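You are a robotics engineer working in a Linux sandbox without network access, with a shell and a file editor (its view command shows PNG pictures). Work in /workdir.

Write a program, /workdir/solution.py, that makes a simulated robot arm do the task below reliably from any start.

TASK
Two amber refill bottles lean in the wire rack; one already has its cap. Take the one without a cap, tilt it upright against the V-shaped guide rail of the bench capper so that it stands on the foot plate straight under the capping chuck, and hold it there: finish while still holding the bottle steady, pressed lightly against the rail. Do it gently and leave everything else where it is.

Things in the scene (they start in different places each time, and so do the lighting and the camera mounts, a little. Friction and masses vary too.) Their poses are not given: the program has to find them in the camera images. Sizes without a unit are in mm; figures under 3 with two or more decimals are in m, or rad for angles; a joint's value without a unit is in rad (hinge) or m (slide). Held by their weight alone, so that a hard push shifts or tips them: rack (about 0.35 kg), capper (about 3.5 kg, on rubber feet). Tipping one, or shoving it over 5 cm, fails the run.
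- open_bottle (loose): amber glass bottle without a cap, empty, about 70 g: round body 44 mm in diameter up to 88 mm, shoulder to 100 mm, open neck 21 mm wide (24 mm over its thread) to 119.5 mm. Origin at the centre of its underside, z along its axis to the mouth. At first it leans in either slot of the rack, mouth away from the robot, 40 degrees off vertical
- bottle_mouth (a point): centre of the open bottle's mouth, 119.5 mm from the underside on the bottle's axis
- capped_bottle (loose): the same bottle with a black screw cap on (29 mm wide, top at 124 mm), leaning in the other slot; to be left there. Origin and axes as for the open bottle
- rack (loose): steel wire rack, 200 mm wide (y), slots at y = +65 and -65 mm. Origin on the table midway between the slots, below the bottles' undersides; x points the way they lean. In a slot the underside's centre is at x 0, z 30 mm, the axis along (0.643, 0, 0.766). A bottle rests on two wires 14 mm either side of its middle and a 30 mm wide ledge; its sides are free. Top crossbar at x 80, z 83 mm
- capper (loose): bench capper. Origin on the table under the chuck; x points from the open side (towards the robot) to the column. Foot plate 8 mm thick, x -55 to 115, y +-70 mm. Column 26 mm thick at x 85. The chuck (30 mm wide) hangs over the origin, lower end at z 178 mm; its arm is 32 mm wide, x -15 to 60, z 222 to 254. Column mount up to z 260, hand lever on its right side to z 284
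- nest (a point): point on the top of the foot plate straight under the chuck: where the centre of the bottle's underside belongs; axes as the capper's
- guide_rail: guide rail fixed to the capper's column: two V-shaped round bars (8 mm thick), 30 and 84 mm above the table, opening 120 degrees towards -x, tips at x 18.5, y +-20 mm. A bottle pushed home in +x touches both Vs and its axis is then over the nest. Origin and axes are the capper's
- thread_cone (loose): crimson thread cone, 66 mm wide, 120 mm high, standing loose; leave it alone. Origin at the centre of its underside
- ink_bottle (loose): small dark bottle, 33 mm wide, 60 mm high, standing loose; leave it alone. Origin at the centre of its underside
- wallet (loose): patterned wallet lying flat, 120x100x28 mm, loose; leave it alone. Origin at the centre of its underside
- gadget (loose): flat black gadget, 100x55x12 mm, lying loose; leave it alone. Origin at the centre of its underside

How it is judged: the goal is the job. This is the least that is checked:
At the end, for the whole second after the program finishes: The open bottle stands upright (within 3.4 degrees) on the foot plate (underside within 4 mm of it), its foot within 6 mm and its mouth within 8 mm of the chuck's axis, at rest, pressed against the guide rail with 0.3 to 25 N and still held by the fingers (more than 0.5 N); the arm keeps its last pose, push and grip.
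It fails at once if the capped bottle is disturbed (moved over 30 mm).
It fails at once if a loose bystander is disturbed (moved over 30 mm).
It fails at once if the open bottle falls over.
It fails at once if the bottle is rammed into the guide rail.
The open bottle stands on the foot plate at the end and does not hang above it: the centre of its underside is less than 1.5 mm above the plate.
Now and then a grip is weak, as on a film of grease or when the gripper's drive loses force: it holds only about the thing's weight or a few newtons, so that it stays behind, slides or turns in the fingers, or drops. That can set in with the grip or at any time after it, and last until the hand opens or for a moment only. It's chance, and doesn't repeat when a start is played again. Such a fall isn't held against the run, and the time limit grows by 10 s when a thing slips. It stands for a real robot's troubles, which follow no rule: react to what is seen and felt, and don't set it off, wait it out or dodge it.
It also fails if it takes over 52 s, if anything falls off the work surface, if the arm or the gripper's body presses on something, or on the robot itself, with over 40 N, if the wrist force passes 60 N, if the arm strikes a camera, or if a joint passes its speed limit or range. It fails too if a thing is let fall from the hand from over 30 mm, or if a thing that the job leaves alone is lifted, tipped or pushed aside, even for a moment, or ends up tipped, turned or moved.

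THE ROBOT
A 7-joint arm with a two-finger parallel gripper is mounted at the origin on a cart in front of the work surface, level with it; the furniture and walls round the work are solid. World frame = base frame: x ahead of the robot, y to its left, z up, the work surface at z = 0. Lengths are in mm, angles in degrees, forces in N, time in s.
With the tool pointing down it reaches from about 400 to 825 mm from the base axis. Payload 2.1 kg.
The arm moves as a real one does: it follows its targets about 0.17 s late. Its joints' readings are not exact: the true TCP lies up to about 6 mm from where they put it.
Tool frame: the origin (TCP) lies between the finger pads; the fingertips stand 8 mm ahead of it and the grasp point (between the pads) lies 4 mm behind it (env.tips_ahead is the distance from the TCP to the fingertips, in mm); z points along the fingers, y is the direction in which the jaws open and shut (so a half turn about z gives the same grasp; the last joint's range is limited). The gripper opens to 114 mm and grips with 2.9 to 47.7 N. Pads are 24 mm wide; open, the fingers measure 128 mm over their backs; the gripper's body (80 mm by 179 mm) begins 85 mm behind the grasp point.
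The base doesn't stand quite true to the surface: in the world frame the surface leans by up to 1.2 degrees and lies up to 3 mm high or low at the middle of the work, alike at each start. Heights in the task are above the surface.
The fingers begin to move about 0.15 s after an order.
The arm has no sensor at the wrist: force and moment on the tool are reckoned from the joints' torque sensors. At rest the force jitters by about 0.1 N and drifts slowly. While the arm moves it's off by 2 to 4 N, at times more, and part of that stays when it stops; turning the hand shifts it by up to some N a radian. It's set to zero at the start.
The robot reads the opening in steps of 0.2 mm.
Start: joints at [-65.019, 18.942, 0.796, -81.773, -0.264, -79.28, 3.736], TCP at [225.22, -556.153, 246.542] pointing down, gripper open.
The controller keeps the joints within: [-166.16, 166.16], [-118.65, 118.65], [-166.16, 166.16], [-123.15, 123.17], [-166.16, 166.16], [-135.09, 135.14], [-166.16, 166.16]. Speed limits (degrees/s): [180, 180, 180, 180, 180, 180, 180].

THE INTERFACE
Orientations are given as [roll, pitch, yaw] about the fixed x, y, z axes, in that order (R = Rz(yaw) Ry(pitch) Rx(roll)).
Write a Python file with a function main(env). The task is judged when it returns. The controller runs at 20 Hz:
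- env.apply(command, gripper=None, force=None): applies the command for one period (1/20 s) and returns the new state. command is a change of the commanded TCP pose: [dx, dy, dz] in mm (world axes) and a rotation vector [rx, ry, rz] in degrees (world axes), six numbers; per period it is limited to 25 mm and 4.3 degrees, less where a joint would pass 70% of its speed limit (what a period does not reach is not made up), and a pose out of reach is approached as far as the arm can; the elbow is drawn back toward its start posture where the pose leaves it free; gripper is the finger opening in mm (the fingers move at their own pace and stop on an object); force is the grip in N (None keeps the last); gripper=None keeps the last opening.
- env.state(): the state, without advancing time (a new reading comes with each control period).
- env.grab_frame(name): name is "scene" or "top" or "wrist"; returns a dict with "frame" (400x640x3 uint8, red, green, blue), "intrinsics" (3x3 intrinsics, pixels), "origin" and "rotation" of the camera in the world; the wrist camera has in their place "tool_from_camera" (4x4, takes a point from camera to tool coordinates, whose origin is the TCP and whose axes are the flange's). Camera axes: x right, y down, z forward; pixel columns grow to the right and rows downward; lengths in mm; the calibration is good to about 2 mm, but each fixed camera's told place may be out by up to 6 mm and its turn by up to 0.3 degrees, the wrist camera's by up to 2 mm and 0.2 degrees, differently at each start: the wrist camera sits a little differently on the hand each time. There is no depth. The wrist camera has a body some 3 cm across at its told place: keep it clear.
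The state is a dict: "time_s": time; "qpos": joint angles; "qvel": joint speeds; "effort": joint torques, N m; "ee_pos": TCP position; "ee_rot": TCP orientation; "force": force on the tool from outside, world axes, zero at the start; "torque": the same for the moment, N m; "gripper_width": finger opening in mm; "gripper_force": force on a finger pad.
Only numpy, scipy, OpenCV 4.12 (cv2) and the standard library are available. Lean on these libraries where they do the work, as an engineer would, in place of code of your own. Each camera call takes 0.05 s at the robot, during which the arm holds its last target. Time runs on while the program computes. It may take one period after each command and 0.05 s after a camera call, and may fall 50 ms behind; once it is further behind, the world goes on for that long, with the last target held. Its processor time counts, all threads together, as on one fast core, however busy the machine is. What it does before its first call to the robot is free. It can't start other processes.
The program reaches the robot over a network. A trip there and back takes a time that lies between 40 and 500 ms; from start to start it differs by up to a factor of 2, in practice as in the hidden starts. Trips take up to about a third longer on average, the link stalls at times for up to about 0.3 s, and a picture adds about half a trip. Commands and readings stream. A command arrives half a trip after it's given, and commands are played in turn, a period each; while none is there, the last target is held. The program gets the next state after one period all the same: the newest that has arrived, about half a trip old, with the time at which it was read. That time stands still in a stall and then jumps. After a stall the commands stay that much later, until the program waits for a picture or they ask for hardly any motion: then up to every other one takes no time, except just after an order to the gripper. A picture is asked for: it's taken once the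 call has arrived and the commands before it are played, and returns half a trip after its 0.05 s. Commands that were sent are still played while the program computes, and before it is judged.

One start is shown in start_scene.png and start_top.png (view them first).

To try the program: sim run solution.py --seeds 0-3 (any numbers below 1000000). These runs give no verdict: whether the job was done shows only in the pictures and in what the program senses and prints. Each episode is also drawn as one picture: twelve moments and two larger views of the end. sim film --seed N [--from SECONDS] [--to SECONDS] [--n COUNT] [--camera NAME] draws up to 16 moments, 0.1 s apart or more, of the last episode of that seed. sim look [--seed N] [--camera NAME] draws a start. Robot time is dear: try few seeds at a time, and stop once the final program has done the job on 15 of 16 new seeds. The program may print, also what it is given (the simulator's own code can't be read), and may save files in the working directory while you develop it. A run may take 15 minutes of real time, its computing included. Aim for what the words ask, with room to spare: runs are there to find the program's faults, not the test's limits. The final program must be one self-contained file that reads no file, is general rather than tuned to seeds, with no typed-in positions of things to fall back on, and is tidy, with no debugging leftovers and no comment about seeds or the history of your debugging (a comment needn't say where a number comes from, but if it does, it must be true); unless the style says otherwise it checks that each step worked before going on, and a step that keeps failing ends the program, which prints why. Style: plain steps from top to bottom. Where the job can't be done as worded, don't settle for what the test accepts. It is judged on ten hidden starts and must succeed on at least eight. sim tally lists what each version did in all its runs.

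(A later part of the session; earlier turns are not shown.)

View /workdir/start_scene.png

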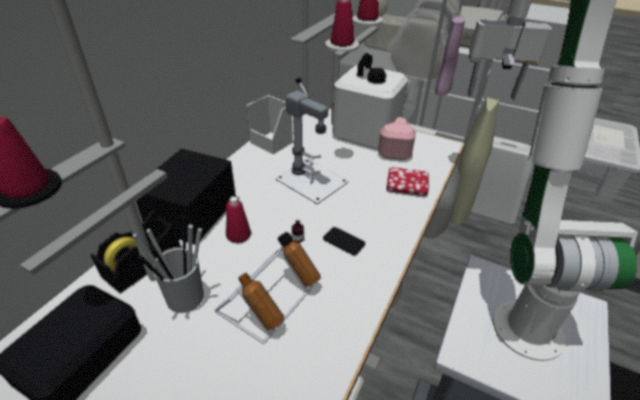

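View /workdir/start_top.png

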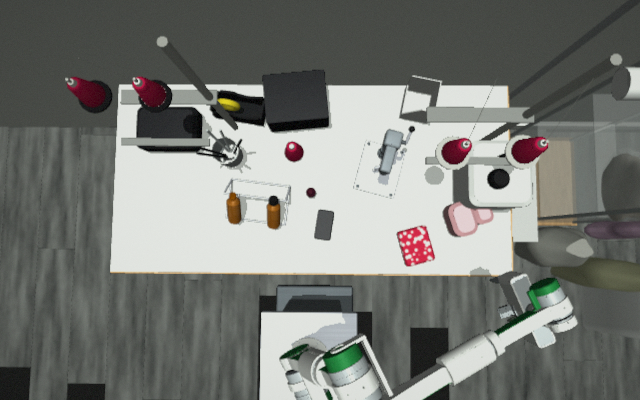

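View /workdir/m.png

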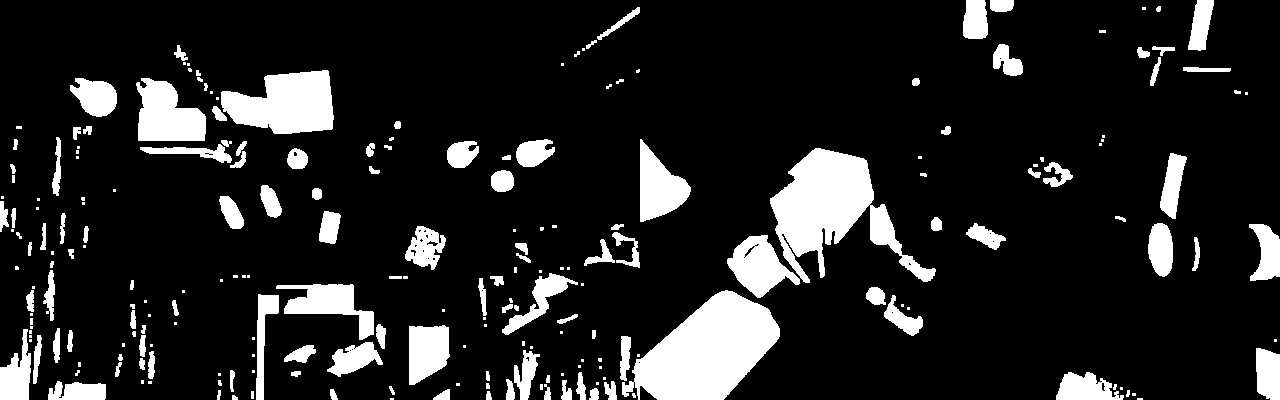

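```bash
cd /workdir; python3 - <<'E'
import re
s=open('solution.py').read()
def rep(a,b):
    global s
    assert s.count(a)==1,(s.count(a),a); s=s.replace(a,b)
rep('''    """The joint angles, elbow up, that give this hand pose; None if it is out of reach."""''','''    """The joint angles, elbow up, that give this hand pose, whatever their range."""''')
rep('''    result = joints(fit.x)
    return result if fit.cost < 0.5 and np.all((JOINT_LOW < result) & (result < JOINT_HIGH)) else None
''','''    return joints(fit.x)


def is_reachable(hand):
    joints = joints_for(hand)
    in_range = np.all((JOINT_LOW < joints) & (joints < JOINT_HIGH))
    return in_range and np.linalg.norm(forward(joints)[:3, 3] - hand[:3, 3]) < 1
''')
rep('''    ends = joints_for(start), joints_for(goal)
    if ends[0] is None or ends[1] is None:
        return [goal]
    return [forward(joints) for joints in np.linspace(*ends, 9)[1:]]
''','''    return [forward(joints) for joints in np.linspace(joints_for(start), joints_for(goal), 9)[1:-1]] + [goal]
''')
rep('''def reachable_hands(held, bottle):''','''def reachable_hands(held, bottle, backing_off):''')
rep('''    return (hand for hand in hands if joints_for(hand) is not None)


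def plan_hand(held, bottle):
    hand = next(reachable_hands(held, bottle), None)''','''    return (hand for hand in hands if is_reachable(hand) and (not backing_off or is_reachable(backed_off(hand))))


def plan_hand(held, bottle, backing_off=False):
    hand = next(reachable_hands(held, bottle, backing_off), None)''')
rep('''    for hand in reachable_hands(held, bottle):
        points = np.vstack([transform(frame, HAND_POINTS) for frame in (hand, backed_off(hand))])
        if world.is_clear(points) and joints_for(backed_off(hand)) is not None:
''','''    for hand in reachable_hands(held, bottle, backing_off=True):
        if all(world.is_clear(transform(frame, HAND_POINTS)) for frame in (hand, backed_off(hand))):
''')
rep("plan_hand(NEST_HOLD, world.bottle)","plan_hand(NEST_HOLD, world.bottle, backing_off=True)")
rep("plan_hand(world.held, world.upright(x, 0, 3))","plan_hand(world.held, world.upright(x, 0, 3), backing_off=True)")
rep("for hand in reachable_hands(world.held, spot))","for hand in reachable_hands(world.held, spot, backing_off=True))")
rep("STANDOFF = 55.0","STANDOFF = 50.0")
rep("+ 12, 63)","+ 12, 66)")
rep("hold(10, 65)","hold(14, 65)")
rep("view.image.min(axis=2) < 0.33","view.image.min(axis=2) < 0.38")
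open('solution.py','w').write(s)
E
cat > dev/off5.py <<'E'
from dev.u import *
import solution as S, time
from dev.kin import track,Q0,fk
p0=pickle.load(open('data/p0.pkl','rb'))
for n in ('16402','16188'): print(pickle.load(open(f'data/r_{n}.pkl','rb'))[0][-1][2]['qpos'])
class R:
    def look(s,n): return S.View(p0[n],np.eye(4))
class Env:
    def __init__(s,T): s.T=T.copy();s.t=0;s.path=[];s.cmd=[]
    def state(s): return dict(time_s=s.t,ee_pos=s.T[:3,3].copy(),ee_rot=Rot.from_matrix(s.T[:3,:3]).as_euler('xyz',degrees=True))
    def apply(s,c,**k):
        s.T=S.pose(s.T[:3,3]+c[:3],S.turn(c[3:],1)@s.T[:3,:3]);s.t+=.05;s.path.append(s.T);s.cmd.append(c);return s.state()
def joints(path):
    q=np.radians(S.joints_for(path[0]));o=[]
    for T in path: q=track(q,T[:3,3],T[:3,:3],np.array([0,0,1,0,0,0,0.]),.04,2);o.append(np.degrees(q))
    return np.array(o)
S.check_grip_and_capper=lambda *a:None
w=S.survey(R())
def seg(b,h): return b.foot+np.outer(h,b.axis)
from scipy.spatial.distance import cdist
if __name__=='__main__':
  for ry in (-15,0,25):
   for rx in (450,500):
    for side in (1,-1):
      for cr in (625,670):
        w.rack=S.pose([rx,200,0],S.turn(S.Z,ry));lean=S.turn(S.Y,40)@S.Z
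        w.slot=w.bottle=S.Bottle(np.array([0,65.*side,30]),lean).moved(w.rack);cap=S.Bottle(np.array([0,-65.*side,30]),lean).moved(w.rack)
        w.capper=S.pose(S.turn(S.Z,-17)@[cr,0,3],S.turn(S.Z,-17));w.held,g=S.choose_grasp(w)
        e=Env(S.shifted(g,12*S.Z));r=S.Robot(e);S.carry_to_capper(r,w)
        B=[w.held.moved(T) for T in e.path];h=np.linspace(0,100,21)
        dcap=min(cdist(seg(b,h),seg(cap,np.linspace(0,105,22))).min()-44 for b in B)
        dh=min(cdist(S.transform(T,S.HAND_POINTS),seg(cap,np.linspace(0,115,22))).min()-22 for T in e.path)
        low=min(b.foot[2]-22*np.hypot(*b.axis[:2]) for b in B[25:])
        chuck=seg(S.Bottle(S.transform(w.capper,[0,0,178]),S.Z),np.linspace(0,76,9))
        dch=min(cdist(np.vstack([S.transform(T,S.HAND_POINTS),seg(b,np.array([100,119.]))]),chuck).min()-16 for T,b in zip(e.path,B))
        J=joints(e.path);c=np.array(e.cmd)
        print(ry,rx,side,cr,'t %.1f cap %.0f handcap %.0f low %.0f chuck %.0f j4 %.1f j6 %.0f vj %.0f step %.0f %.1f'%(e.t,dcap,dh,low,dch,J[:,3].min(),J[:,5].max(),np.abs(np.diff(J,axis=0)).max()*20,np.linalg.norm(c[:,:3],axis=1).max(),np.linalg.norm(c[:,3:],axis=1).max()))
  w=S.survey(R())
  for xy in ((400,60),(430,150),(480,20),(500,-90),(500,-170),(590,-60),(420,-180),(360,0)):
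    o=[];t=time.process_time()
    for hd in range(-180,180,30):
        a=S.turn(S.Z,hd)@S.X;w.bottle=S.Bottle(np.r_[xy,24]-52*a,a)
        try: o.append(round(S.angle_between(S.choose_grasp(w)[0].axis,S.X)))
        except S.Failure: o.append('u' if not any(True for h in [S.NEST_HOLD,*S.SPARE_HOLDS] for _ in S.reachable_hands(h,w.bottle,True)) else 'c')
    w.bottle=S.Bottle(np.r_[xy,2.],S.Z)
    try: h,g=S.choose_grasp(w);o.append(('up',round(S.angle_between(h.axis,S.X)),round(S.bearing(g[:3,2]))))
    except S.Failure: o.append('up-')
    print(xy,o,round(time.process_time()-t,1))
E
python3 -m dev.off5
```

```text
[ -21.979   21.56    -5.818 -114.962   71.774  -24.409  -95.769]
[ -23.224   21.572   -6.602 -115.409   75.785  -25.122 -100.579]
-15 450 1 625 t 3.4 cap 36 handcap 24 low 78 chuck 37 j4 -118.9 j6 -35 vj 102 step 14 2.4
-15 450 1 670 t 3.5 cap 23 handcap 7 low 79 chuck 41 j4 -116.7 j6 -26 vj 90 step 14 2.2
-15 450 -1 625 t 3.0 cap 86 handcap 39 low 78 chuck 37 j4 -119.2 j6 -35 vj 101 step 14 2.4
-15 450 -1 670 t 3.0 cap 86 handcap 39 low 79 chuck 41 j4 -116.9 j6 -26 vj 88 step 14 2.2
-15 500 1 625 t 3.4 cap 37 handcap 36 low 78 chuck 36 j4 -119.3 j6 -35 vj 100 step 13 2.5
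-15 500 1 670 t 3.4 cap 34 handcap 22 low 79 chuck 41 j4 -117.0 j6 -26 vj 88 step 14 2.3
-15 500 -1 625 t 2.9 cap 86 handcap 39 low 78 chuck 36 j4 -119.4 j6 -34 vj 100 step 13 2.5
-15 500 -1 670 t 3.0 cap 86 handcap 39 low 79 chuck 41 j4 -117.2 j6 -26 vj 88 step 13 2.3
0 450 1 625 t 3.3 cap 37 handcap 36 low 78 chuck 36 j4 -119.0 j6 -35 vj 95 step 13 2.3
0 450 1 670 t 3.4 cap 33 handcap 25 low 79 chuck 41 j4 -116.7 j6 -26 vj 80 step 14 2.1
0 450 -1 625 t 2.9 cap 86 handcap 39 low 78 chuck 36 j4 -119.2 j6 -35 vj 94 step 13 2.3
0 450 -1 670 t 2.9 cap 86 handcap 39 low 79 chuck 41 j4 -117.0 j6 -26 vj 79 step 14 2.1
0 500 1 625 t 3.3 cap 38 handcap 39 low 79 chuck 29 j4 -119.3 j6 -35 vj 94 step 13 2.3
0 500 1 670 t 3.3 cap 36 handcap 34 low 79 chuck 40 j4 -117.0 j6 -26 vj 79 step 14 2.2
0 500 -1 625 t 2.8 cap 86 handcap 39 low 79 chuck 29 j4 -119.5 j6 -34 vj 94 step 13 2.3
0 500 -1 670 t 2.9 cap 86 handcap 39 low 79 chuck 40 j4 -117.2 j6 -26 vj 79 step 13 2.2
25 450 1 625 t 3.2 cap 39 handcap 39 low 79 chuck 22 j4 -119.1 j6 -35 vj 75 step 13 2.3
25 450 1 670 t 3.3 cap 37 handcap 39 low 79 chuck 39 j4 -116.7 j6 -26 vj 57 step 14 2.3
25 450 -1 625 t 2.8 cap 86 handcap 39 low 79 chuck 22 j4 -119.3 j6 -35 vj 75 step 13 2.2
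25 450 -1 670 t 2.9 cap 86 handcap 39 low 79 chuck 39 j4 -117.0 j6 -26 vj 57 step 13 2.2
25 500 1 625 t 3.2 cap 40 handcap 39 low 81 chuck 10 j4 -119.3 j6 -35 vj 75 step 13 2.3
25 500 1 670 t 3.3 cap 38 handcap 39 low 80 chuck 28 j4 -116.9 j6 -26 vj 56 step 14 2.3
25 500 -1 625 t 2.7 cap 86 handcap 39 low 81 chuck 10 j4 -119.5 j6 -34 vj 75 step 13 2.3
25 500 -1 670 t 2.8 cap 86 handcap 39 low 80 chuck 28 j4 -117.1 j6 -26 vj 56 step 13 2.3
(400, 60) ['u', 'u', 'u', 'c', 30, 30, 14, 14, 30, 'c', 'u', 'u', ('up', 50, 99)] 1.7
(430, 150) ['u', 'u', 'u', 'c', 'c', 'c', 'c', 'c', 'c', 'c', 'u', 'u', 'up-'] 3.4
(480, 20) ['u', 'u', 14, 30, 14, 30, 14, 'c', 14, 14, 'u', 'u', ('up', 50, 72)] 1.5
(500, -90) ['u', 'c', 'c', 14, 'c', 'c', 'c', 'c', 'c', 'c', 'u', 'u', ('up', 50, 60)] 1.9
(500, -170) [14, 30, 50, 50, 50, 'c', 'c', 'c', 'c', 50, 14, 'u', ('up', 50, 41)] 1.3
(590, -60) ['u', 'c', 'c', 'c', 'c', 'c', 'c', 14, 'c', 'c', 14, 14, ('up', 50, -56)] 2.2
(420, -180) ['u', 'u', 30, 30, 50, 30, 14, 30, 50, 'u', 'u', 'u', ('up', 50, 57)] 1.4
(360, 0) ['u', 'u', 'u', 'u', 30, 30, 'c', 'c', 'c', 'u', 'u', 'u', ('up', 50, 100)] 1.7
```

```bash
cd /workdir; cat > dev/off6.py <<'E'
from dev.off5 import *
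for xy in ((430,150),(500,-100),(500,-170),(590,-60),(360,0)):
  for hd in (-60,-30,0,30):
    a=S.turn(S.Z,hd)@S.X;b=S.Bottle(np.r_[xy,24]-52*a,a)
    for hold in S.SPARE_HOLDS[1:]:
        h=S.hand_at(hold,b,np.cross(-S.Z,a));P=np.vstack([S.transform(T,S.HAND_POINTS) for T in (h,S.backed_off(h))]);o=[]
        for nm,fr,bx in (('rack',w.rack,S.RACK_BOXES),('capper',w.capper,S.CAPPER_BOXES)):
            L=S.transform(np.linalg.inv(fr),P)
            for lo,hi in bx:
                m=np.all((lo<L)&(L<hi),1)
                if m.any(): o.append((nm,int(m.sum()),L[m].mean(0).round()))
        m=np.all([v.sample(k,P) for v,k in w.clutter],0)&(P[:,2]<140)
        if m.any(): o.append(('hull',int(m.sum()),P[m].mean(0).round()))
        print(xy,hd,o)
E
python3 -m dev.off6
```

```text
[ -21.979   21.56    -5.818 -114.962   71.774  -24.409  -95.769]
[ -23.224   21.572   -6.602 -115.409   75.785  -25.122 -100.579]
(430, 150) -60 [('hull', 26, array([498., 142.,  83.]))]
(430, 150) -30 [('hull', 6, array([514., 149., 110.]))]
(430, 150) 0 [('hull', 3, array([499., 142., 105.]))]
(430, 150) 30 [('hull', 23, array([491., 146.,  84.]))]
(500, -100) -60 [('capper', 27, array([-12.,  15., 225.]))]
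(500, -100) -30 [('capper', 51, array([ -4.,  32., 239.]))]
(500, -100) 0 [('capper', 29, array([-12.,  33., 236.]))]
(500, -100) 30 [('capper', 6, array([-15.,  45., 201.]))]
(500, -170) -60 [('capper', 34, array([ -7.,   1., 202.]))]
(500, -170) -30 [('capper', 114, array([ -4.,   1., 227.])), ('capper', 3, array([ 42., -19., 214.]))]
(500, -170) 0 [('capper', 138, array([ -4.,  18., 235.]))]
(500, -170) 30 [('capper', 82, array([ -7.,  20., 223.]))]
(590, -60) -60 [('capper', 188, array([ 16.,  31., 236.])), ('capper', 21, array([ 58.,  18., 200.]))]
(590, -60) -30 [('capper', 81, array([ 18.,  33., 219.]))]
(590, -60) 0 [('capper', 37, array([ 23.,  43., 201.]))]
(590, -60) 30 []
(360, 0) -60 []
(360, 0) -30 []
(360, 0) 0 [('hull', 1, array([390., -45.,  43.]))]
(360, 0) 30 [('hull', 14, array([404., -24.,  49.]))]
```

```bash
cd /workdir; cat > dev/ed.py <<'E'
class Ed:
    def __enter__(s): s.s=open('solution.py').read(); return s.rep
    def rep(s,a,b):
        assert s.s.count(a)==1,(s.s.count(a),a); s.s=s.s.replace(a,b)
    def __exit__(s,t,*a):
        if t is None: open('solution.py','w').write(s.s)
E
python3 - <<'E'
from dev.ed import Ed
with Ed() as rep:
    rep("to_rack_end = -120","to_rack_end = -140")
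    rep("world.upright(-60, 0, 85)","world.upright(-75, 0, 85)")
    rep('''        clutter.append(''','''        for part in silhouette(view, bottle):
            cv2.fillConvexPoly(mask, part.astype(np.int32), 0)
        mask = cv2.morphologyEx(mask, cv2.MORPH_OPEN, np.ones((3, 3), np.uint8))
        clutter.append(''')
E
python3 -m dev.off5 | awk 'NR>2' | cut -c1-110 | sed -n '1,2p;21,32p'; cat solution.py dev/rec.py > dev/try.py; time sim run dev/try.py --seeds 2-5
```

```text
-15 450 1 625 t 3.5 cap 39 handcap 39 low 78 chuck 43 j4 -118.4 j6 -41 vj 104 step 13 2.5
-15 450 1 670 t 3.5 cap 39 handcap 22 low 79 chuck 51 j4 -118.4 j6 -26 vj 89 step 13 2.3
25 500 1 625 t 3.2 cap 40 handcap 39 low 80 chuck 13 j4 -118.9 j6 -40 vj 83 step 14 2.4
25 500 1 670 t 3.3 cap 40 handcap 39 low 81 chuck 37 j4 -118.8 j6 -26 vj 56 step 14 2.4
25 500 -1 625 t 2.7 cap 86 handcap 39 low 80 chuck 13 j4 -119.1 j6 -40 vj 83 step 13 2.3
25 500 -1 670 t 2.8 cap 86 handcap 39 low 81 chuck 37 j4 -118.9 j6 -26 vj 56 step 13 2.4
(400, 60) ['u', 'u', 'u', 'c', 30, 30, 30, 30, 30, 50, 'u', 'u', ('up', 50, 99)] 1.8
(430, 150) ['u', 'u', 'u', 30, 30, 14, 14, 'c', 14, 14, 'u', 'u', ('up', 50, 89)] 2.3
(480, 20) ['u', 'u', 14, 30, 14, 30, 14, 'c', 30, 30, 'u', 'u', ('up', 50, 72)] 1.9
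(500, -90) ['u', 'c', 'c', 30, 'c', 'c', 'c', 'c', 'c', 'c', 'u', 'u', ('up', 50, 50)] 2.6
(500, -170) [14, 30, 50, 50, 50, 'c', 'c', 'c', 'c', 50, 14, 'u', ('up', 50, 41)] 1.6
(590, -60) ['u', 'c', 'c', 'c', 'c', 'c', 'c', 14, 'c', 14, 14, 14, ('up', 50, -56)] 2.6
(420, -180) ['u', 'u', 30, 30, 50, 30, 14, 30, 50, 'u', 'u', 'u', ('up', 50, 47)] 1.6
(360, 0) ['u', 'u', 'u', 'u', 30, 30, 'c', 'c', 'c', 'u', 'u', 'u', ('up', 50, 100)] 2.2
seed 2: ran (26.98 s, 0.06 s of it while the program computed)
  peaks (forces smoothed over 0.04 s; joint_speed as a share of its limit): {'wrist_N': 8.91, 'joint_speed': 0.54}
  printed:
    Done: the bottle is held against the rail: foot 0.2 mm off the chuck's axis and -0.6 mm above the plate, tilt 0.2 degrees, 6.5 N on the rail, 4.5 N on the plate.
    end 25.6167 data/r_2396.pkl
seed 3: ran (26.95 s, 0.07 s of it while the program computed)
  peaks (forces smoothed over 0.04 s; joint_speed as a share of its limit): {'wrist_N': 6.14, 'joint_speed': 0.52}
  printed:
    Done: the bottle is held against the rail: foot 0.4 mm off the chuck's axis and -1.1 mm above the plate, tilt 0.1 degrees, 6.2 N on the rail, 3.2 N on the plate.
    end 25.5833 data/r_17657.pkl
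seed 4: stopped at 52.00 s: out of time (52.0 s, 0.05 s of it while the program computed)
  peaks (forces smoothed over 0.04 s; joint_speed as a share of its limit): {'wrist_N': 11.1, 'joint_speed': 0.39}
  printed:
    Attempt 1, at 34.8 s: the rail is not felt.
seed 5: ran (27.0 s, 0.17 s of it while the program computed)
  peaks (forces smoothed over 0.04 s; joint_speed as a share of its limit): {'wrist_N': 14.18, 'joint_speed': 0.5}
  printed:
    Done: the bottle is held against the rail: foot 0.4 mm off the chuck's axis and -0.2 mm above the plate, tilt 0.3 degrees, 9.0 N on the rail, 6.9 N on the plate.
    end 25.6417 data/r_92738.pkl
seed 2 drawn, picture: /workdir/pics/film_8_2.png
seed 3 drawn, picture: /workdir/pics/film_8_3.png
seed 4 drawn, picture: /workdir/pics/film_8_4.png
seed 5 drawn, picture: /workdir/pics/film_8_5.png
4 run

real	4m29.505s
user	0m0.083s
sys	0m0.045s
```

View /workdir/pics/film_8_4.png

```bash
cd /workdir; ls -la data; python3 -m dev.trace data/r_92738.pkl 19 26 1 | cut -c1-90; python3 -c "
from dev.u import *
for n in ('2396','17657','92738'):
    log,fr=pickle.load(open(f'data/r_{n}.pkl','rb'));print([round(f[3]['time_s'],1) for f in fr]);T=np.diff([l[2]['time_s'] for l in log]);print(np.unique(T.round(2),return_counts=True))"
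```

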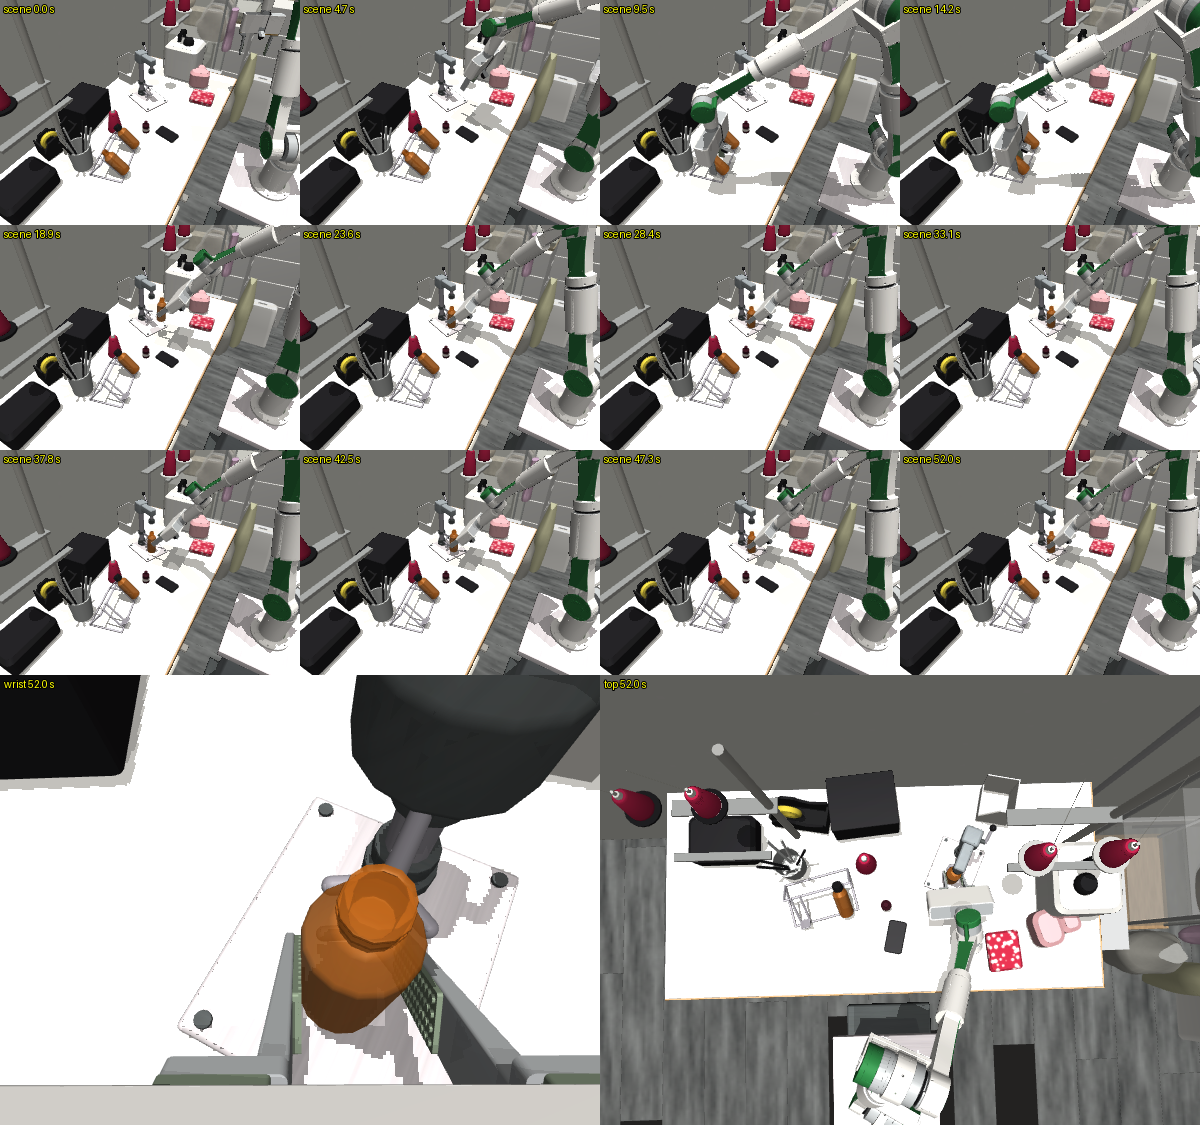

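```text
total 61144
drwxr-xr-x 2 agent agent     4096 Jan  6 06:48 .
drwxr-xr-x 5 agent agent     4096 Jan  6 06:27 ..
-rw-r--r-- 1 agent agent  2305096 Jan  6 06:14 p0.pkl
-rw-r--r-- 1 agent agent 13374336 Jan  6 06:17 p1.pkl
-rw-r--r-- 1 agent agent 10343407 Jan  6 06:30 r_16188.pkl
-rw-r--r-- 1 agent agent 10317904 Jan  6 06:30 r_16402.pkl
-rw-r--r-- 1 agent agent  8747994 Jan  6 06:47 r_17657.pkl
-rw-r--r-- 1 agent agent  8749208 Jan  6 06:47 r_2396.pkl
-rw-r--r-- 1 agent agent  8748601 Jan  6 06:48 r_92738.pkl
19.00 [ 0.  -0.  -0.1] [0. 0. 0.] F [-6.6 -4.3 -3.6] w 43.7 18.0  
19.05 [ 0.  -0.  -0.1] [ 0.  -0.1 -0. ] F [-6.7 -4.3 -3.7] w 43.7 18.0  
19.10 [ 0.  -0.  -0.2] [ 0.1 -0.1 -0. ] F [-6.6 -4.3 -3.7] w 43.7 18.0  
19.15 [ 0.  -0.  -0.3] [ 0.1 -0.2 -0.1] F [-6.9 -4.1 -3.6] w 43.7 18.0  
19.20 [ 0.  -0.  -0.4] [ 0.2 -0.3 -0.1] F [-7.  -4.  -3.4] w 43.7 18.0  
19.25 [ 0.  -0.  -0.4] [ 0.3 -0.3 -0.1] F [-7.  -3.9 -3.5] w 43.7 18.0  
19.30 [ 0.  -0.  -0.5] [ 0.4 -0.4 -0.1] F [-6.7 -3.9 -3.5] w 43.7 18.0  
19.35 [ 0.  -0.  -0.6] [ 0.5 -0.4 -0.1] F [-6.3 -3.8 -3.6] w 43.7 18.0  
19.40 [ 0.  -0.  -0.7] [ 0.5 -0.4 -0.1] F [-6.5 -3.9 -3.6] w 43.7 18.0  
19.45 [ 0.  -0.  -0.7] [ 0.6 -0.5 -0.1] F [-6.3 -3.9 -3.4] w 43.7 18.0  
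19.50 [ 0.  -0.  -0.8] [ 0.7 -0.5 -0.1] F [-6.2 -4.3 -3.7] w 43.7 18.0  
19.55 [ 0.  -0.  -0.9] [ 0.7 -0.6 -0.1] F [-5.9 -4.4 -3.4] w 43.7 18.0  
19.60 [ 0. -0. -1.] [ 0.7 -0.5 -0.2] F [-5.8 -4.3 -3.5] w 43.7 18.0  
19.65 [ 0. -0. -1.] [ 0.5 -0.4 -0.5] F [-5.6 -4.1 -3.4] w 43.7 18.0  
19.70 [ 0.  -0.  -1.1] [ 0.3 -0.4 -0.7] F [-5.2 -4.2 -3.3] w 43.7 18.0  
19.75 [ 0.  -0.  -1.2] [ 0.1 -0.3 -0.9] F [-4.8 -4.2 -2.7] w 43.7 18.0  
19.80 [ 0.  -0.  -1.2] [-0.  -0.3 -1.1] F [-4.7 -4.  -2.6] w 43.7 18.0  
19.85 [ 0.  -0.  -1.3] [-0.1 -0.2 -1.2] F [-5.1 -4.2 -3.2] w 43.7 18.0  
19.90 [ 0.  -0.  -1.3] [-0.2 -0.2 -1.4] F [-5.3 -4.3 -3.2] w 43.7 18.0  
19.95 [ 0.  -0.  -1.4] [-0.2 -0.1 -1.5] F [-5.  -4.6 -3.1] w 43.7 18.0  
20.00 [ 0.  -0.  -1.5] [-0.2 -0.1 -1.5] F [-5.  -4.3 -3.1] w 43.7 18.0  
20.05 [ 0.  -0.  -1.5] [-0.3 -0.1 -1.6] F [-5.4 -4.4 -3.2] w 43.7 18.0  
20.10 [ 0.  -0.  -1.6] [-0.3 -0.1 -1.7] F [-5.3 -4.3 -3.3] w 43.7 18.0  
20.15 [ 0.  -0.  -1.7] [-0.3 -0.1 -1.8] F [-5.3 -4.2 -3.2] w 43.7 18.0  
20.20 [ 0.  -0.  -1.7] [-0.3 -0.1 -1.9] F [-5.4 -4.2 -3. ] w 43.7 18.0  
20.25 [ 0.  -0.  -1.8] [-0.3 -0.1 -1.9] F [-5.3 -4.3 -3.1] w 43.7 18.0  
20.30 [ 0.  -0.  -1.8] [-0.3 -0.1 -2. ] F [-5.5 -4.4 -3.1] w 43.7 18.0  
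20.35 [ 0.  -0.  -1.9] [-0.3 -0.1 -2.1] F [-5.5 -4.4 -3.3] w 43.7 18.0  
20.40 [ 0. -0. -2.] [-0.3 -0.1 -2.1] F [-5.4 -4.4 -3.1] w 43.7 18.0  
20.45 [ 0. -0. -2.] [-0.3 -0.1 -2.1] F [-5.5 -4.3 -3.3] w 43.7 18.0  
20.50 [ 0.  -0.  -2.1] [-0.3 -0.1 -2.1] F [-5.2 -4.4 -3.4] w 43.7 18.0  
20.55 [ 0.  -0.  -2.2] [-0.3 -0.1 -2.1] F [-5.3 -4.4 -3.4] w 43.7 18.0  
20.60 [ 0.  -0.  -2.2] [-0.3 -0.1 -2.1] F [-5.2 -4.4 -3.3] w 43.7 18.0  
20.65 [ 0.  -0.  -2.3] [-0.3 -0.1 -2.1] F [-5.  -4.5 -3.3] w 43.7 18.0  
20.70 [ 0.  -0.  -2.4] [-0.3 -0.1 -2.1] F [-5.1 -4.5 -3.3] w 43.7 18.0  
20.75 [ 0.  -0.  -2.4] [-0.3 -0.1 -2.2] F [-5.2 -4.7 -3.2] w 43.7 18.0  
20.80 [ 0.  -0.  -2.5] [-0.3 -0.1 -2.2] F [-5.4 -4.5 -3.2] w 43.7 18.0  
20.85 [ 0.  -0.  -2.6] [-0.3 -0.1 -2.3] F [-5.2 -4.7 -3. ] w 43.7 18.0  
20.90 [ 0.  -0.  -2.6] [-0.2 -0.1 -2.3] F [-5.4 -4.6 -3.2] w 43.7 18.0  
20.95 [ 0.  -0.  -2.7] [-0.2 -0.1 -2.4] F [-5.3 -4.7 -3.2] w 43.7 18.0  
21.00 [ 0.  -0.  -2.8] [-0.2 -0.1 -2.4] F [-5.4 -4.7 -3.1] w 43.7 18.0  
21.05 [ 0.  -0.  -2.8] [-0.2 -0.1 -2.5] F [-5.4 -4.7 -3. ] w 43.7 18.0  
21.10 [ 0.  -0.  -2.9] [-0.2 -0.1 -2.5] F [-5.3 -4.7 -2.9] w 43.7 18.0  
21.15 [ 0.  -0.  -2.9] [-0.2 -0.1 -2.6] F [-5.1 -4.9 -2.9] w 43.7 18.0  
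21.20 [ 0. -0. -3.] [-0.2 -0.1 -2.6] F [-5.  -5.1 -3. ] w 43.7 18.0  
21.25 [ 0.  -0.  -3.1] [-0.2 -0.1 -2.7] F [-5.  -5.  -2.9] w 43.7 18.0  
21.30 [ 0.  -0.  -3.1] [-0.2 -0.1 -2.7] F [-4.9 -5.  -2.9] w 43.7 18.0  
21.35 [ 0.  -0.  -3.2] [-0.2 -0.1 -2.7] F [-5.1 -4.7 -2.8] w 43.7 18.0  
21.40 [ 0.  -0.  -3.2] [-0.1 -0.1 -2.7] F [-5.  -4.6 -2.7] w 43.7 18.0  
21.45 [ 0.  -0.  -3.3] [-0.1 -0.2 -2.7] F [-4.7 -4.8 -2.5] w 43.7 18.0  
21.50 [ 0.  -0.  -3.3] [-0.1 -0.2 -2.8] F [-4.9 -4.5 -2.1] w 43.7 18.0  
21.55 [ 0.  -0.  -3.4] [-0.  -0.2 -2.8] F [-4.8 -4.8 -2. ] w 43.7 18.0  
21.60 [ 0.  -0.  -3.4] [ 0.  -0.2 -2.8] F [-5.1 -4.7 -1.7] w 43.7 18.0  
21.65 [ 0.  -0.  -3.4] [ 0.  -0.2 -2.8] F [-5.1 -4.6 -1.7] w 43.7 18.0  
21.70 [ 0.  -0.  -3.4] [ 0.1 -0.2 -2.8] F [-4.9 -4.7 -1.5] w 43.7 18.0  
21.75 [ 0.  -0.  -3.5] [ 0.1 -0.2 -2.8] F [-5.1 -4.6 -1.1] w 43.7 18.0  
21.80 [ 0.  -0.  -3.5] [ 0.1 -0.2 -2.8] F [-5.  -4.4 -0.9] w 43.7 18.0  
21.85 [ 0.  -0.  -3.5] [ 0.2 -0.2 -2.8] F [-5.2 -4.3 -0.9] w 43.7 18.0  
21.90 [ 0.  -0.  -3.5] [ 0.2 -0.2 -2.8] F [-5.1 -4.4 -0.7] w 43.7 18.0  
21.95 [ 0.1 -0.  -3.5] [ 0.2 -0.2 -2.8] F [-5.2 -4.5 -0.5] w 43.7 18.0  
22.00 [ 0.2 -0.1 -3.5] [ 0.2 -0.3 -2.9] F [-5.1 -4.5 -0.2] w 43.7 18.0  
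22.05 [ 0.3 -0.1 -3.5] [ 0.3 -0.2 -2.9] F [-4.9 -4.3  0.1] w 43.7 18.0  
22.10 [ 0.3 -0.1 -3.4] [ 0.3 -0.2 -2.9] F [-5.1 -4.4  0.2] w 43.7 18.0  
22.15 [ 0.4 -0.1 -3.4] [ 0.3 -0.2 -2.9] F [-5.4 -4.   0.8] w 43.7 18.0  
22.20 [ 0.5 -0.2 -3.4] [ 0.3 -0.3 -2.9] F [-5.3 -4.2  0.6] w 43.7 18.0  
22.25 [ 0.6 -0.2 -3.3] [ 0.3 -0.2 -2.9] F [-5.4 -4.1  0.9] w 43.7 18.0  
22.30 [ 0.6 -0.2 -3.3] [ 0.3 -0.2 -2.9] F [-5.4 -3.9  1.2] w 43.7 18.0  
22.35 [ 0.7 -0.2 -3.2] [ 0.3 -0.2 -2.9] F [-5.3 -4.   1.5] w 43.7 18.0  
22.40 [ 0.8 -0.3 -3.2] [ 0.3 -0.2 -2.9] F [-5.7 -4.1  2. ] w 43.7 18.0  
22.45 [ 0.9 -0.3 -3.1] [ 0.3 -0.2 -2.9] F [-5.6 -4.   2.3] w 43.7 18.0  
22.50 [ 0.9 -0.3 -3. ] [ 0.3 -0.2 -2.9] F [-5.8 -4.1  2.8] w 43.7 18.0  
22.55 [ 1.  -0.3 -2.9] [ 0.3 -0.2 -3. ] F [-5.9 -4.   2.8] w 43.7 18.0  
22.60 [ 1.1 -0.4 -2.9] [ 0.3 -0.2 -3. ] F [-5.7 -4.1  2.8] w 43.7 18.0  
22.65 [ 1.2 -0.4 -2.8] [ 0.3 -0.2 -2.9] F [-5.7 -4.   2.6] w 43.7 18.0  
22.70 [ 1.2 -0.4 -2.7] [ 0.3 -0.2 -3. ] F [-5.6 -4.1  2.5] w 43.7 18.0  
22.75 [ 1.3 -0.5 -2.6] [ 0.3 -0.3 -3. ] F [-5.5 -4.   2.5] w 43.7 18.0  
22.80 [ 1.4 -0.5 -2.5] [ 0.3 -0.2 -3. ] F [-5.5 -4.1  2.6] w 43.7 18.0  
22.85 [ 1.5 -0.5 -2.4] [ 0.3 -0.2 -2.9] F [-5.5 -3.9  2.6] w 43.7 18.0  
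22.90 [ 1.5 -0.5 -2.4] [ 0.3 -0.2 -3. ] F [-5.3 -4.2  2.6] w 43.7 18.0  
22.95 [ 1.6 -0.6 -2.3] [ 0.3 -0.2 -3. ] F [-5.3 -4.   2.6] w 43.7 18.0  
23.00 [ 1.7 -0.6 -2.2] [ 0.3 -0.2 -2.9] F [-5.2 -4.1  2.4] w 43.7 18.0  
23.05 [ 1.8 -0.6 -2.1] [ 0.3 -0.2 -3. ] F [-5.3 -4.1  2.5] w 43.7 18.0  
23.10 [ 1.8 -0.6 -2. ] [ 0.3 -0.2 -2.9] F [-5.1 -4.1  2.2] w 43.7 18.0  
23.15 [ 1.9 -0.7 -2. ] [ 0.3 -0.2 -3. ] F [-5.1 -4.3  2. ] w 43.7 18.0  
23.20 [ 2.  -0.7 -1.9] [ 0.3 -0.2 -2.9] F [-5.5 -4.2  1.9] w 43.7 18.0  
23.25 [ 2.1 -0.7 -1.8] [ 0.3 -0.2 -3. ] F [-5.5 -4.2  1.9] w 43.7 18.0  
23.30 [ 2.1 -0.7 -1.7] [ 0.3 -0.3 -2.9] F [-5.9 -4.1  1.3] w 43.7 18.0  
23.35 [ 2.2 -0.8 -1.7] [ 0.4 -0.3 -2.9] F [-5.8 -4.1  0.5] w 43.7 18.0  
23.40 [ 2.3 -0.8 -1.7] [ 0.5 -0.3 -2.9] F [-5.8 -4.2  0.2] w 43.7 18.0  
23.45 [ 2.4 -0.8 -1.6] [ 0.5 -0.3 -2.9] F [-5.6 -4.1 -0.7] w 43.7 18.0  
23.50 [ 2.4 -0.8 -1.6] [ 0.6 -0.4 -2.9] F [-5.4 -4.2 -1.2] w 43.7 18.0  
23.55 [ 2.5 -0.9 -1.6] [ 0.7 -0.4 -2.8] F [-5.8 -4.2 -2.2] w 43.7 18.0  
23.60 [ 2.6 -0.9 -1.7] [ 0.8 -0.4 -2.8] F [-5.5 -4.3 -2.9] w 43.7 18.0  
23.65 [ 2.7 -0.9 -1.7] [ 0.9 -0.5 -2.8] F [-5.5 -4.6 -3.5] w 43.7 18.0  
23.70 [ 2.7 -0.9 -1.8] [ 1.  -0.5 -2.7] F [-5.8 -4.8 -3.7] w 43.7 18.0  
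23.75 [ 2.8 -1.  -1.9] [ 1.3 -0.5 -2.5] F [-5.8 -5.  -3.8] w 43.7 18.0  
23.80 [ 2.9 -1.  -2. ] [ 1.6 -0.7 -2.3] F [-5.5 -5.2 -4. ] w 43.7 18.0  
23.85 [ 3. -1. -2.] [ 1.9 -0.8 -2.1] F [-5.5 -5.6 -4.5] w 43.7 18.0  
23.90 [ 3.  -1.1 -2.1] [ 2.1 -0.9 -2. ] F [-5.5 -5.1 -4.2] w 43.7 18.0  
23.95 [ 3.1 -1.1 -2.2] [ 2.3 -1.  -1.9] F [-6.  -5.1 -4.5] w 43.7 18.0  
24.00 [ 3.2 -1.1 -2.3] [ 2.4 -1.  -1.8] F [-5.9 -5.  -4.9] w 43.7 18.0  
24.05 [ 3.3 -1.1 -2.4] [ 2.5 -1.2 -1.8] F [-6.3 -5.1 -4.8] w 43.7 18.0  
24.10 [ 3.3 -1.2 -2.4] [ 2.5 -1.2 -1.7] F [-6.7 -5.2 -4.8] w 43.7 18.0  
24.15 [ 3.4 -1.2 -2.5] [ 2.5 -1.3 -1.7] F [-7.1 -5.4 -4.7] w 43.7 18.0  
24.20 [ 3.5 -1.2 -2.6] [ 2.6 -1.3 -1.8] F [-7.3 -5.3 -4.4] w 43.7 18.0  
24.25 [ 3.6 -1.2 -2.7] [ 2.6 -1.3 -1.8] F [-7.4 -5.2 -4.4] w 43.7 18.0  
24.30 [ 3.6 -1.3 -2.8] [ 2.6 -1.4 -1.9] F [-7.8 -5.3 -4.2] w 43.7 18.0  
24.35 [ 3.7 -1.3 -2.8] [ 2.6 -1.4 -2.1] F [-8.3 -5.1 -4.1] w 43.7 18.0  
24.40 [ 3.8 -1.3 -2.9] [ 2.7 -1.4 -2.3] F [-8.5 -4.6 -4.5] w 43.7 18.0  
24.45 [ 3.8 -1.3 -3. ] [ 2.7 -1.4 -2.6] F [-8.6 -4.7 -4.3] w 43.7 18.0  
24.50 [ 3.9 -1.3 -3.1] [ 2.7 -1.4 -2.8] F [-9.1 -4.6 -4.1] w 43.7 18.0  
24.55 [ 3.9 -1.3 -3.1] [ 2.7 -1.4 -2.8] F [-8.9 -4.7 -3.9] w 43.7 18.0  
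24.60 [ 3.9 -1.4 -3.2] [ 2.7 -1.4 -2.8] F [-9.1 -4.7 -3.9] w 43.7 18.0  
24.65 [ 4.  -1.4 -3.3] [ 2.7 -1.4 -2.8] F [-9.2 -4.3 -3.3] w 43.7 18.0  
24.70 [ 4.  -1.4 -3.4] [ 2.8 -1.4 -2.8] F [-10.7  -4.   -2. ] w 43.7 18.0  
24.75 [ 4.  -1.4 -3.4] [ 2.8 -1.4 -2.8] F [-11.6  -3.6  -1.2] w 43.7 18.0  
24.80 [ 4.  -1.4 -3.4] [ 2.8 -1.4 -2.9] F [-12.3  -3.2  -0.5] w 43.7 18.0  
24.85 [ 4.  -1.4 -3.4] [ 2.8 -1.5 -2.9] F [-12.3  -3.1  -0.4] w 43.7 18.0  
24.90 [ 4.  -1.4 -3.4] [ 2.9 -1.5 -2.8] F [-12.7  -3.    0. ] w 43.7 18.0  
24.95 [ 4.  -1.4 -3.4] [ 2.9 -1.5 -2.9] F [-13.1  -2.7   0.1] w 43.7 18.0  
25.00 [ 4.  -1.4 -3.4] [ 2.9 -1.5 -2.9] F [-13.5  -2.7   0.3] w 43.7 18.0  
25.05 [ 4.  -1.4 -3.4] [ 2.9 -1.5 -2.9] F [-13.5  -2.3   0.7] w 43.7 18.0  
25.10 [ 4.  -1.4 -3.4] [ 2.9 -1.5 -2.9] F [-13.8  -2.6   0.9] w 43.7 18.0  
25.15 [ 4.  -1.4 -3.4] [ 2.9 -1.5 -2.9] F [-13.9  -2.5   1. ] w 43.7 18.0  
25.20 [ 4.  -1.4 -3.4] [ 2.9 -1.5 -2.9] F [-13.9  -2.5   1.4] w 43.7 18.0  
25.25 [ 4.  -1.4 -3.4] [ 2.9 -1.5 -2.9] F [-14.3  -2.4   1.6] w 43.7 18.0  
25.44 [ 4.  -1.4 -3.4] [ 2.9 -1.5 -2.9] F [-15.   -2.    2.5] w 43.7 18.0  
25.49 [ 4.  -1.4 -3.4] [ 2.9 -1.5 -2.9] F [-15.1  -1.9   2.8] w 43.7 18.0  
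25.54 [ 4.  -1.4 -3.4] [ 2.9 -1.5 -2.9] F [-15.5  -1.9   3.1] w 43.7 18.0  
25.59 [ 4.  -1.4 -3.4] [ 2.9 -1.5 -2.9] F [-15.7  -2.    3.2] w 43.7 18.0  
25.64 [ 4.  -1.4 -3.4] [ 2.9 -1.5 -2.9] F [-15.6  -1.9   3.6] w 43.7 18.0  
[0.1, 0.3, 4.3, 8.1, 9.7, 10.5, 11.9, 15.1, 16.8, 18.3, 25.4]
(array([0.02, 0.04, 0.05, 0.06, 0.08, 0.18, 0.19, 0.2 , 0.25]), array([  1,  58, 351,  59,   1,   1,   4,   3,   1]))
[0.1, 0.3, 4.1, 7.7, 9.4, 10.2, 11.6, 14.8, 16.5, 17.9, 25.3]
(array([0.05, 0.2 , 0.27]), array([468,   8,   1]))
[0.1, 0.2, 4.2, 8.3, 9.9, 10.7, 12.2, 15.5, 17.2, 18.6, 25.4]
(array([0.  , 0.05, 0.1 , 0.18, 0.19, 0.24, 0.25, 0.3 ]), array([  1, 467,   1,   4,   2,   1,   1,   1]))
```

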